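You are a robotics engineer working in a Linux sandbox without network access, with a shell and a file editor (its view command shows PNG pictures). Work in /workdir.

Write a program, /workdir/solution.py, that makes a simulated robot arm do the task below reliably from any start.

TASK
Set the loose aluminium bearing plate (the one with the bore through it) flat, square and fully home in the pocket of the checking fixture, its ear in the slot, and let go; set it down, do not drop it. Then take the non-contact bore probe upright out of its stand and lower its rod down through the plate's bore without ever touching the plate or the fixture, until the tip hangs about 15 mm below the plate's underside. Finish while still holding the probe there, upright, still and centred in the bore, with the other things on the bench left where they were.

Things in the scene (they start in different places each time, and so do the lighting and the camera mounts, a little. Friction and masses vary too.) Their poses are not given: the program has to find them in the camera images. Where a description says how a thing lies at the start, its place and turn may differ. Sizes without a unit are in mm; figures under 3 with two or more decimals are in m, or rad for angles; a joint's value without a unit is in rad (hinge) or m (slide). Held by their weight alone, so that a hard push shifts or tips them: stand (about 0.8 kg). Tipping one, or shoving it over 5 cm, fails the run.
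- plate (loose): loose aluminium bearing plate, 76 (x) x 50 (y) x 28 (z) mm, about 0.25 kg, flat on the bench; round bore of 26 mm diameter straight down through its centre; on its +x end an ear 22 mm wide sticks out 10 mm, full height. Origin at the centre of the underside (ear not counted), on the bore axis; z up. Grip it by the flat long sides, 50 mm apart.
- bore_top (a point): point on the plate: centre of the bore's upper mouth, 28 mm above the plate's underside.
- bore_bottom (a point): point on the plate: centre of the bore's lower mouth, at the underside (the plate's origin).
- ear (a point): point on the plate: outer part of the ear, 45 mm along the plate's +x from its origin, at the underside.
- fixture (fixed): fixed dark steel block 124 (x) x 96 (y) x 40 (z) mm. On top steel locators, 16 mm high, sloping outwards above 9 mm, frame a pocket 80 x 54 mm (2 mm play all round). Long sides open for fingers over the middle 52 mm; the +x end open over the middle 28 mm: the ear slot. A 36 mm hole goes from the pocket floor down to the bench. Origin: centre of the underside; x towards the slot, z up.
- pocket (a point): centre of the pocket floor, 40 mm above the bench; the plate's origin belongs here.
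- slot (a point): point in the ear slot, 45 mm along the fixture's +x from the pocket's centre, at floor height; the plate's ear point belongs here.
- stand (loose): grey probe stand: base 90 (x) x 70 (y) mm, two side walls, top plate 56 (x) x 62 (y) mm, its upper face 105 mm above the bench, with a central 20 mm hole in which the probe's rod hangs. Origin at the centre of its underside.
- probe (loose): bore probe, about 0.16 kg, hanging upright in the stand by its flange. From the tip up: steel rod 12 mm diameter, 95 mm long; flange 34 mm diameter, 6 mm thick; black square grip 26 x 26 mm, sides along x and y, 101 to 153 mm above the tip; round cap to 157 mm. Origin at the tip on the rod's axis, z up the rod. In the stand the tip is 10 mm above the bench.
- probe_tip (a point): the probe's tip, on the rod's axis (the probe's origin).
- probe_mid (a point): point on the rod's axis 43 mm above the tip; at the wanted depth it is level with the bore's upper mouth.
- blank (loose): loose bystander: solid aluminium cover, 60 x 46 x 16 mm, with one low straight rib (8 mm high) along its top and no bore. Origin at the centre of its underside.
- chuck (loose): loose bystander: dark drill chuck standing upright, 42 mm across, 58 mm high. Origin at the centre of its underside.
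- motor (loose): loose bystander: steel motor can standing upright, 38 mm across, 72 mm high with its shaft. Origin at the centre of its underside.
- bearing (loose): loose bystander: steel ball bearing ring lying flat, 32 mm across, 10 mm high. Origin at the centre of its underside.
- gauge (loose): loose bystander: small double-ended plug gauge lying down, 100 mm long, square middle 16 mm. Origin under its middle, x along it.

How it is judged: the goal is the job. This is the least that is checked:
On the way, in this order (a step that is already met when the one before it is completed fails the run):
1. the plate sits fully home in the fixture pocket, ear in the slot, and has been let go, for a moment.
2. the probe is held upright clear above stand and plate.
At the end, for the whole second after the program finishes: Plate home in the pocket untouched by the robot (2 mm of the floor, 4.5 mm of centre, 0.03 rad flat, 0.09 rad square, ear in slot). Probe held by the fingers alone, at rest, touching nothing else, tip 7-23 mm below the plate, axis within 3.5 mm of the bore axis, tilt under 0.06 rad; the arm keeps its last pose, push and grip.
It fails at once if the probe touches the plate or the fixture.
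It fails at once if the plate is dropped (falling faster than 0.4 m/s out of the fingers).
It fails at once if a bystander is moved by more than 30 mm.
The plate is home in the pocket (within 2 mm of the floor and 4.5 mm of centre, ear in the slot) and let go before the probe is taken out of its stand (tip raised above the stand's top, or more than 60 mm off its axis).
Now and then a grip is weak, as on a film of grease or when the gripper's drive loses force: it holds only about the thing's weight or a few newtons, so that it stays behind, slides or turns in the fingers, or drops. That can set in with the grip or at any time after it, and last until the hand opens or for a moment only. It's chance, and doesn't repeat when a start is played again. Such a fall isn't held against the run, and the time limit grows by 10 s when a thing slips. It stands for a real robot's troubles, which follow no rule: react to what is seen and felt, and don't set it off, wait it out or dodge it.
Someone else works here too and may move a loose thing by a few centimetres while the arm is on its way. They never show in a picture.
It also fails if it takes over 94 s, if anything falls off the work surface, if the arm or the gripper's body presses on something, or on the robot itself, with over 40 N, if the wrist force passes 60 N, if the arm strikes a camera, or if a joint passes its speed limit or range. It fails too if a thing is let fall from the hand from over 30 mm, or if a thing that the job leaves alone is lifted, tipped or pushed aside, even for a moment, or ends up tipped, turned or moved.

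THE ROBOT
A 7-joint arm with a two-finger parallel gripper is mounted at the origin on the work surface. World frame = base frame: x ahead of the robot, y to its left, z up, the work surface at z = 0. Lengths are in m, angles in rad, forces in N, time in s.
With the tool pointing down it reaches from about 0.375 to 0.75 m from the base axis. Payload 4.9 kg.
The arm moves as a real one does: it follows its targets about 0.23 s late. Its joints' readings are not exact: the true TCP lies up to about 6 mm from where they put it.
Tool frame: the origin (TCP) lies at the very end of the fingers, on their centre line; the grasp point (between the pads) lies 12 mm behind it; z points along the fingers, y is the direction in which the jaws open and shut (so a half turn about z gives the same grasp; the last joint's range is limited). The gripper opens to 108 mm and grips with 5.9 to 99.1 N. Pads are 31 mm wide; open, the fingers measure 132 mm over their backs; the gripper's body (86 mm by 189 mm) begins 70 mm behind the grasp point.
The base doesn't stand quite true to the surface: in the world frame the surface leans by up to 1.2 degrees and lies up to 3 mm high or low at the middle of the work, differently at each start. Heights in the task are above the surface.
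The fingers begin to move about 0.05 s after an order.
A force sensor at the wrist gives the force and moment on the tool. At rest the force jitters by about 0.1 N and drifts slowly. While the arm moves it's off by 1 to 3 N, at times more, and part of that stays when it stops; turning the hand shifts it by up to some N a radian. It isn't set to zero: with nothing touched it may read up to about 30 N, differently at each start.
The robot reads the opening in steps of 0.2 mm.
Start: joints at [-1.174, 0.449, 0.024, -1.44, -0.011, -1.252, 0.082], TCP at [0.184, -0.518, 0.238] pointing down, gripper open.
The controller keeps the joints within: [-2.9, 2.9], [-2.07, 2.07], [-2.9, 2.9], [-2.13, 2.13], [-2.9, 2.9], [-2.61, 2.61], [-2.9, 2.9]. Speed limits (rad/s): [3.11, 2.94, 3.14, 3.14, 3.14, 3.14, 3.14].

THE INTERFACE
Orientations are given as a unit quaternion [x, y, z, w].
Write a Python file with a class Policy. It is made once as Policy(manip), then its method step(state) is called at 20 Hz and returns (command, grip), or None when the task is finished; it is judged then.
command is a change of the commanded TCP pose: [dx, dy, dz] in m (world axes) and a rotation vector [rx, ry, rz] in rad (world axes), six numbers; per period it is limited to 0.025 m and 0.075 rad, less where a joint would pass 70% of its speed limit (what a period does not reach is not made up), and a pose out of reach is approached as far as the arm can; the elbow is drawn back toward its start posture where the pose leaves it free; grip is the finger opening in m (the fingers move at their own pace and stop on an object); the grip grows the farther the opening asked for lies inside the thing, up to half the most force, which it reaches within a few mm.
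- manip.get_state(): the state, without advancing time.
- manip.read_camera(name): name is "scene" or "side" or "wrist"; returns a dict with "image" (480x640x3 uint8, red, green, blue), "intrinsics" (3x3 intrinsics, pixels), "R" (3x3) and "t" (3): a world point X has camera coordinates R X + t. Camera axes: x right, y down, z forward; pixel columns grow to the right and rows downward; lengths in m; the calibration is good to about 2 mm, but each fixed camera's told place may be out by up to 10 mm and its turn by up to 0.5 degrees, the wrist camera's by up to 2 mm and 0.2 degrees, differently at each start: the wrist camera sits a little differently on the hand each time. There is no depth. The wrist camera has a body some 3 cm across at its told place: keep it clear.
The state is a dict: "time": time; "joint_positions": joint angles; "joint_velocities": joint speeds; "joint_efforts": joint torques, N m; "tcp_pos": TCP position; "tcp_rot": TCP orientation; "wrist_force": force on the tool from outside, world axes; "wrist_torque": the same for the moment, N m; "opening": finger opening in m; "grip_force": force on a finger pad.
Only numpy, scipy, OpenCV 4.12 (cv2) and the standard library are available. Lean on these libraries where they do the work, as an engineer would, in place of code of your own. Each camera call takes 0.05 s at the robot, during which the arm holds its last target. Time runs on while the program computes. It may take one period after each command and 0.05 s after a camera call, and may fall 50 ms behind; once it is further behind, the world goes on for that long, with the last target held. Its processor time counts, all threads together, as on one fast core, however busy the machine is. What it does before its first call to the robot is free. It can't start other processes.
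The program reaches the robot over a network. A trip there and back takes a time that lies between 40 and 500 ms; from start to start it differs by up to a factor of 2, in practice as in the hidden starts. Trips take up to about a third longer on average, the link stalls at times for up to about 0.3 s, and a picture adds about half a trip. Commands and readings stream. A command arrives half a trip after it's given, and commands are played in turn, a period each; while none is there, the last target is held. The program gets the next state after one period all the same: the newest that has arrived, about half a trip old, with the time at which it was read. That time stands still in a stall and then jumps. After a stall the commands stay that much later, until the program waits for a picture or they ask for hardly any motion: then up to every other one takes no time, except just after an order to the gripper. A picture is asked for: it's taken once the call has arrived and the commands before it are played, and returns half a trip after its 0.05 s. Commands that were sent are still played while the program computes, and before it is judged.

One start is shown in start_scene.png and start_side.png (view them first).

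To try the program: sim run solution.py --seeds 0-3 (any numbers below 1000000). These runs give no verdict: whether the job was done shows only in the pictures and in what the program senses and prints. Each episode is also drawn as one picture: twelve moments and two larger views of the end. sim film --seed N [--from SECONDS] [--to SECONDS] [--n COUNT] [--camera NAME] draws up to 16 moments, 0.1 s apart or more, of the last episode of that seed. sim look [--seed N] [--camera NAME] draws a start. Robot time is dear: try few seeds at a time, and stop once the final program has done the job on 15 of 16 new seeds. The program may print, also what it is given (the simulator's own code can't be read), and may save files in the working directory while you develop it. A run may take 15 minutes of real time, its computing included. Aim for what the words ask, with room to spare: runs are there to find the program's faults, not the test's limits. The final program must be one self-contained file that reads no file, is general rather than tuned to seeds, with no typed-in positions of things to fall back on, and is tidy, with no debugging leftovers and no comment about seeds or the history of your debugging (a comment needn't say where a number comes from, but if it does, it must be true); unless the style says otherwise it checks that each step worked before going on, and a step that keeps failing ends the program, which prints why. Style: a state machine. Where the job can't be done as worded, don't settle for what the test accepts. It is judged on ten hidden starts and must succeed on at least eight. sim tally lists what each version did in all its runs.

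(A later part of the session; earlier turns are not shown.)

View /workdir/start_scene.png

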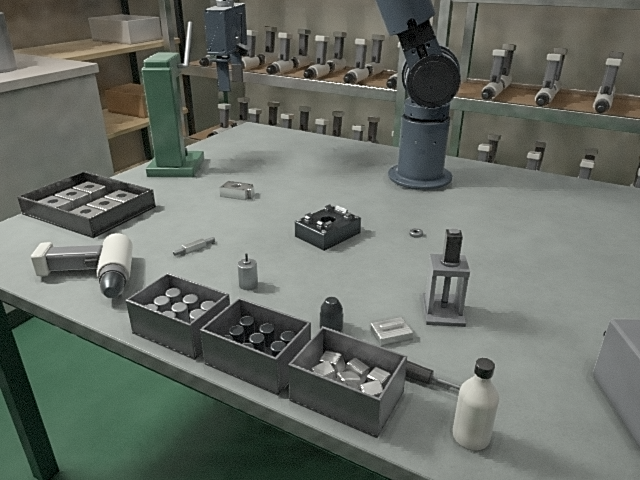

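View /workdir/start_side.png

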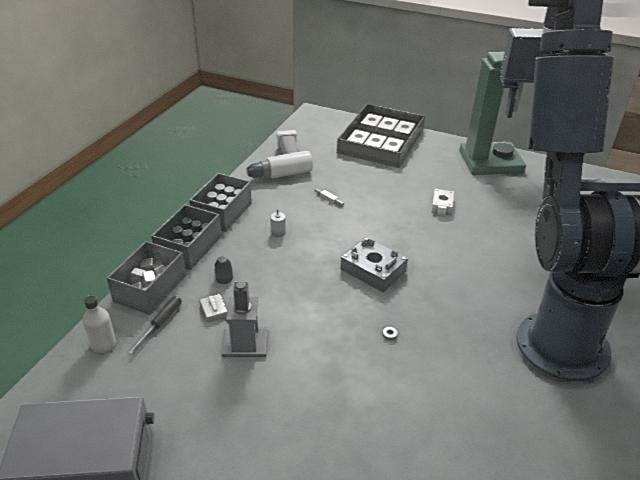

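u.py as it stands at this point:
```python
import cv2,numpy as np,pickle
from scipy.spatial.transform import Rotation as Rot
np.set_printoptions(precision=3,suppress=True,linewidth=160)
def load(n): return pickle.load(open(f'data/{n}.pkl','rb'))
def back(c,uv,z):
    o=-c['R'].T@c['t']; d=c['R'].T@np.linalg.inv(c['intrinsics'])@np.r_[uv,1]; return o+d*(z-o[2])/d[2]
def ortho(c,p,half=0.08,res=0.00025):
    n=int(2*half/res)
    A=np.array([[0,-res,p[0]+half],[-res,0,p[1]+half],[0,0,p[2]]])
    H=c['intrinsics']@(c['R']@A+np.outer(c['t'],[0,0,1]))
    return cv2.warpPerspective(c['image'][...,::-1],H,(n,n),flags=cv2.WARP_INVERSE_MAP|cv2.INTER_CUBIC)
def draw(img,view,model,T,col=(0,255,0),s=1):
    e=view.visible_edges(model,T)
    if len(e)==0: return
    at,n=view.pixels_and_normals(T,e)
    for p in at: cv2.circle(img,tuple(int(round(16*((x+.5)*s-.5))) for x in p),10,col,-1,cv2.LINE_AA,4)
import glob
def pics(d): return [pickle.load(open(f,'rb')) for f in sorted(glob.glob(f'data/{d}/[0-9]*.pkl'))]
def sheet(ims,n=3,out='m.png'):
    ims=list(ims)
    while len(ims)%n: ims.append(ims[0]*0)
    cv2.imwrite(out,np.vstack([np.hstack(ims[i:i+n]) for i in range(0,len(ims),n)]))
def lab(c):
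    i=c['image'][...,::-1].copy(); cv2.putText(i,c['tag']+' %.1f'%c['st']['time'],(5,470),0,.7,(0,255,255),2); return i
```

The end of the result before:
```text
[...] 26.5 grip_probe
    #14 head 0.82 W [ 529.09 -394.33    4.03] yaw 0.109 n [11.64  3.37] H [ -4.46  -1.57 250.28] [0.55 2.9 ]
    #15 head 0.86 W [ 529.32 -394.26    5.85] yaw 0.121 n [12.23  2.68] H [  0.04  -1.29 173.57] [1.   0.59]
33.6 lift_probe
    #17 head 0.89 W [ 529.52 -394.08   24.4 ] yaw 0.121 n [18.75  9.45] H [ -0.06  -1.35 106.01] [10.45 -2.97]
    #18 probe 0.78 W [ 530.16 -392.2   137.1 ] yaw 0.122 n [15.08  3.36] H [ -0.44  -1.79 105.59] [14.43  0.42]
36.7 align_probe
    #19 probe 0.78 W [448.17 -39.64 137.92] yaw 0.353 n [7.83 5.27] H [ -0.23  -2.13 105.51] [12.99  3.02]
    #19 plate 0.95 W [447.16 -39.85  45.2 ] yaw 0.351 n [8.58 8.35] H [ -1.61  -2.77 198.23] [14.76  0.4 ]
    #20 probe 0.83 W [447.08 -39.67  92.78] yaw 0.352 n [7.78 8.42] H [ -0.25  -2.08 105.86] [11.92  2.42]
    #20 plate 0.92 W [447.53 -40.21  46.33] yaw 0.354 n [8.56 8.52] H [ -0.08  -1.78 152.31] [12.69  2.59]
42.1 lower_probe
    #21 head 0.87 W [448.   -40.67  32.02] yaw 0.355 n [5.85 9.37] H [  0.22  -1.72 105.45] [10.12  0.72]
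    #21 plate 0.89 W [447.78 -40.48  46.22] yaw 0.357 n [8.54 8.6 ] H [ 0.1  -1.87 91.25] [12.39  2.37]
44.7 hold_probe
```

View /workdir/pics/film_9_1.png

```bash
cd /workdir; cat >> u.py <<'E'
def states(d):
    L=[];f=open(f'data/{d}/st.pkl','rb')
    while True:
        try: L.append(pickle.load(f))
        except Exception: return L
def trace(d,a,b,k=1):
    for s in states(d)[::k]:
        if a<=s['time']<=b: print('%.2f'%s['time'],s['tag'],(s['target'][:3,3]*1e3).round(1),((s['tcp_pos']-s['target'][:3,3])*1e3).round(1),s['wrist_force'].round(1),'op %.1f gf %.1f'%(s['opening']*1e3,s['grip_force']))
E
python3 -c "
from u import *
trace('r005',21.5,25.5,2)"; grep -A30 'check_plate' data/r006/log.txt
```

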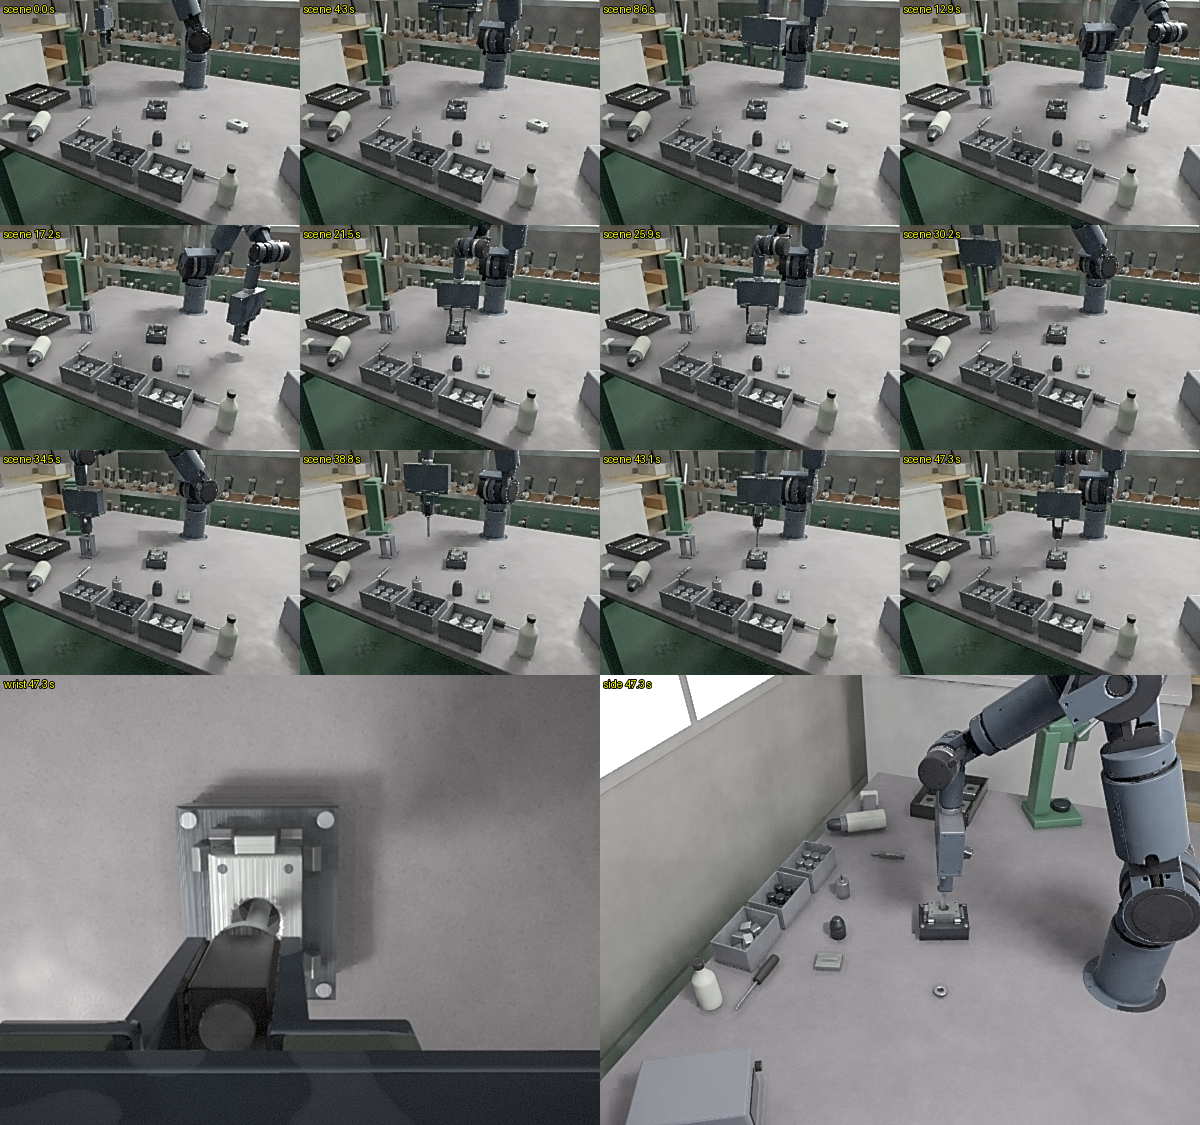

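```text
21.50 seat_plate [449.  -40.4  70. ] [0.1 0.  0.6] [ 1.3 -1.6 -4.9] op 49.8 gf 49.5
21.87 seat_plate [449.  -40.4  68.8] [-0.2 -0.1  0.9] [ 1.5 -1.7 -4.9] op 49.8 gf 49.5
21.95 seat_plate [449.  -40.4  67.7] [-0.1 -0.2  2.2] [ 1.6 -1.5 -5. ] op 49.8 gf 49.5
22.07 seat_plate [449.  -40.4  66.5] [ 0.1 -0.2  3.4] [ 1.6 -1.6 -5. ] op 49.8 gf 49.5
22.18 seat_plate [449.  -40.5  65.3] [ 0.2 -0.1  4.3] [ 1.6 -1.5 -5.1] op 49.8 gf 49.5
22.27 seat_plate [449.  -40.5  64.1] [ 0.4 -0.1  4.9] [ 1.9 -1.7 -4.8] op 49.8 gf 49.5
22.38 seat_plate [449.  -40.5  62.9] [ 0.3 -0.1  4.9] [ 1.5 -1.8 -4.9] op 49.8 gf 49.5
22.48 seat_plate [449.  -40.5  61.8] [ 0.2 -0.1  4.7] [ 1.7 -1.6 -5. ] op 49.8 gf 49.5
22.57 seat_plate [449.  -40.5  60.6] [ 0.1 -0.2  4.6] [ 1.6 -1.3 -4.8] op 49.8 gf 49.5
22.68 seat_plate [449.  -40.5  59.4] [ 0.1 -0.1  4.5] [ 1.7 -1.6 -4.8] op 49.8 gf 49.5
22.77 seat_plate [449.  -40.5  58.2] [ 0.1 -0.1  4.5] [ 1.9 -1.5 -4.9] op 49.8 gf 49.5
22.88 seat_plate [449.  -40.5  57.1] [ 0.1 -0.1  4.5] [ 1.7 -1.4 -4.8] op 49.8 gf 49.5
22.95 seat_plate [448.9 -40.5  55.9] [ 0.1 -0.2  4.8] [ 1.8 -1.3 -4.6] op 49.8 gf 49.5
23.07 seat_plate [448.9 -40.6  54.7] [ 0.1 -0.1  4.6] [ 1.6 -1.3 -5. ] op 49.8 gf 49.5
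23.17 seat_plate [448.9 -40.6  53.5] [ 0.1 -0.1  4.6] [ 1.7 -1.7 -5. ] op 49.8 gf 49.5
23.27 seat_plate [448.9 -40.6  52.3] [ 0.1 -0.1  4.5] [ 1.5 -1.5 -4.9] op 49.8 gf 49.5
23.36 seat_plate [448.9 -40.6  51.7] [ 0.1 -0.1  4.1] [ 1.4 -1.6 -4.9] op 49.8 gf 49.5
23.47 seat_plate [448.9 -40.6  51.7] [ 0.1 -0.2  2.8] [ 1.7 -1.6 -4.9] op 49.8 gf 49.5
23.57 seat_plate [448.9 -40.6  51.7] [ 0.  -0.2  1.6] [ 1.6 -1.5 -5. ] op 49.8 gf 49.5
23.68 seat_plate [448.9 -40.6  51.7] [-0.  -0.2  0.8] [ 1.5 -1.6 -5.1] op 49.8 gf 49.5
23.77 seat_plate [448.9 -40.6  51.7] [ 0.  -0.2  0.4] [ 1.6 -1.5 -5. ] op 49.8 gf 49.5
23.88 seat_plate [448.9 -40.6  51.3] [ 0.  -0.2  0.7] [ 1.7 -1.5 -4.9] op 49.8 gf 49.5
23.98 seat_plate [448.9 -40.6  50.9] [ 0.  -0.2  0.9] [ 1.8 -1.6 -5.1] op 49.8 gf 49.5
24.07 seat_plate [448.9 -40.6  50.5] [ 0.  -0.2  1.2] [ 1.6 -1.6 -5.1] op 49.8 gf 49.5
24.18 seat_plate [448.9 -40.6  50.1] [ 0.  -0.2  1.5] [ 1.6 -1.6 -4.8] op 49.8 gf 49.5
24.27 seat_plate [448.9 -40.6  49.7] [ 0.1 -0.2  1.7] [ 1.7 -1.6 -4.8] op 49.8 gf 49.5
24.38 seat_plate [448.9 -40.6  49.3] [ 0.1 -0.2  1.7] [ 1.6 -1.6 -5. ] op 49.8 gf 49.5
24.44 seat_plate [448.9 -40.6  48.9] [ 0.1 -0.2  1.8] [ 1.6 -1.6 -5.1] op 49.8 gf 49.5
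24.58 seat_plate [449.  -40.8  50.5] [ 0.1 -0.1 -0.1] [ 0.  -0.8  4.2] op 49.8 gf 49.5
24.67 seat_plate [449.  -40.8  50.5] [ 0.3 -0.1 -0.1] [-0.9 -0.1 11. ] op 49.8 gf 49.5
24.77 seat_plate [449.  -40.8  50.5] [ 0.4 -0.2 -0.1] [-1.9  0.7 18.4] op 49.8 gf 49.5
24.88 seat_plate [449.  -40.8  50.5] [ 0.4 -0.2 -0.1] [-1.3  0.3 13.5] op 49.8 gf 49.5
24.97 seat_plate [449.  -40.8  50.5] [ 0.5 -0.3 -0.1] [-0.6 -0.2  9.1] op 49.8 gf 49.5
25.06 seat_plate [449.  -40.8  50.5] [ 0.6 -0.3 -0.1] [-0.3 -0.3  6.9] op 49.8 gf 49.5
25.18 seat_plate [449.  -40.8  50.5] [ 0.2 -0.3 -0.3] [ 1.9 -1.5 -2.4] op 58.0 gf 0.0
25.27 seat_plate [449.  -40.8  50.5] [ 0.  -0.3 -0.4] [ 1.8 -1.6 -2.5] op 67.5 gf 0.0
25.38 check_plate [449.1 -40.7  55.4] [ 0.  -0.3 -5.2] [ 1.6 -1.5 -2.7] op 69.7 gf 0.0
25.48 check_plate [449.3 -40.6  68.3] [ -0.2  -0.4 -17.9] [ 1.8 -1.4 -2.5] op 70.0 gf 0.0
27.4 check_plate
    #13 plate 0.96 W [586.94  45.84  43.16] yaw -0.333 n [-2.17 -0.06] H [-1.    0.72 95.16] [-15.66  -3.78]
28.7 grip_probe
    #14 head 0.84 W [ 380.93 -242.45   -0.03] yaw -0.297 n [-1.67 -7.07] H [ -0.2   -0.34 252.8 ] [1.99 3.44]
    #15 head 0.80 W [ 381.22 -242.23    1.73] yaw -0.286 n [-2.04 -9.01] H [ -0.27  -0.11 174.06] [1.52 1.82]
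36.1 lift_probe
    #17 head 0.80 W [ 381.08 -242.6    20.45] yaw -0.311 n [ 6.86 -4.41] H [ -0.11   0.46 105.8 ] [10.73 -1.85]
    #18 probe 0.79 W [ 381.02 -242.16  131.6 ] yaw -0.314 n [-5.   -1.71] H [ -0.36   0.24 107.15] [ 7.62 -2.25]
39.3 align_probe
    #19 probe 0.78 W [587.05  44.93 132.77] yaw -0.335 n [-3.69 -0.94] H [ -0.13   0.03 106.91] [ 7.25 -0.51]
    #19 plate 0.96 W [586.63  45.75  44.03] yaw -0.334 n [-2.09  0.06] H [ -1.71  -0.4  195.63] [ 8.47 -1.95]
    #20 probe 0.78 W [586.68  45.69  91.74] yaw -0.337 n [-4.66  0.39] H [ -0.1   -0.1  107.41] [ 5.18 -0.07]
    #20 plate 0.95 W [586.78  45.85  44.37] yaw -0.336 n [-2.   -0.03] H [ -0.51  -0.23 154.78] [ 7.84 -0.47]
44.0 lower_probe
    #21 head 0.78 W [586.96  45.31  30.5 ] yaw -0.334 n [-0.73  0.71] H [  0.03   0.25 106.64] [ 6.77 -1.21]
    #21 plate 0.95 W [586.94  45.81  44.02] yaw -0.334 n [-1.98 -0.08] H [-0.03 -0.23 93.13] [ 5.82 -0.07]
46.7 hold_probe
```

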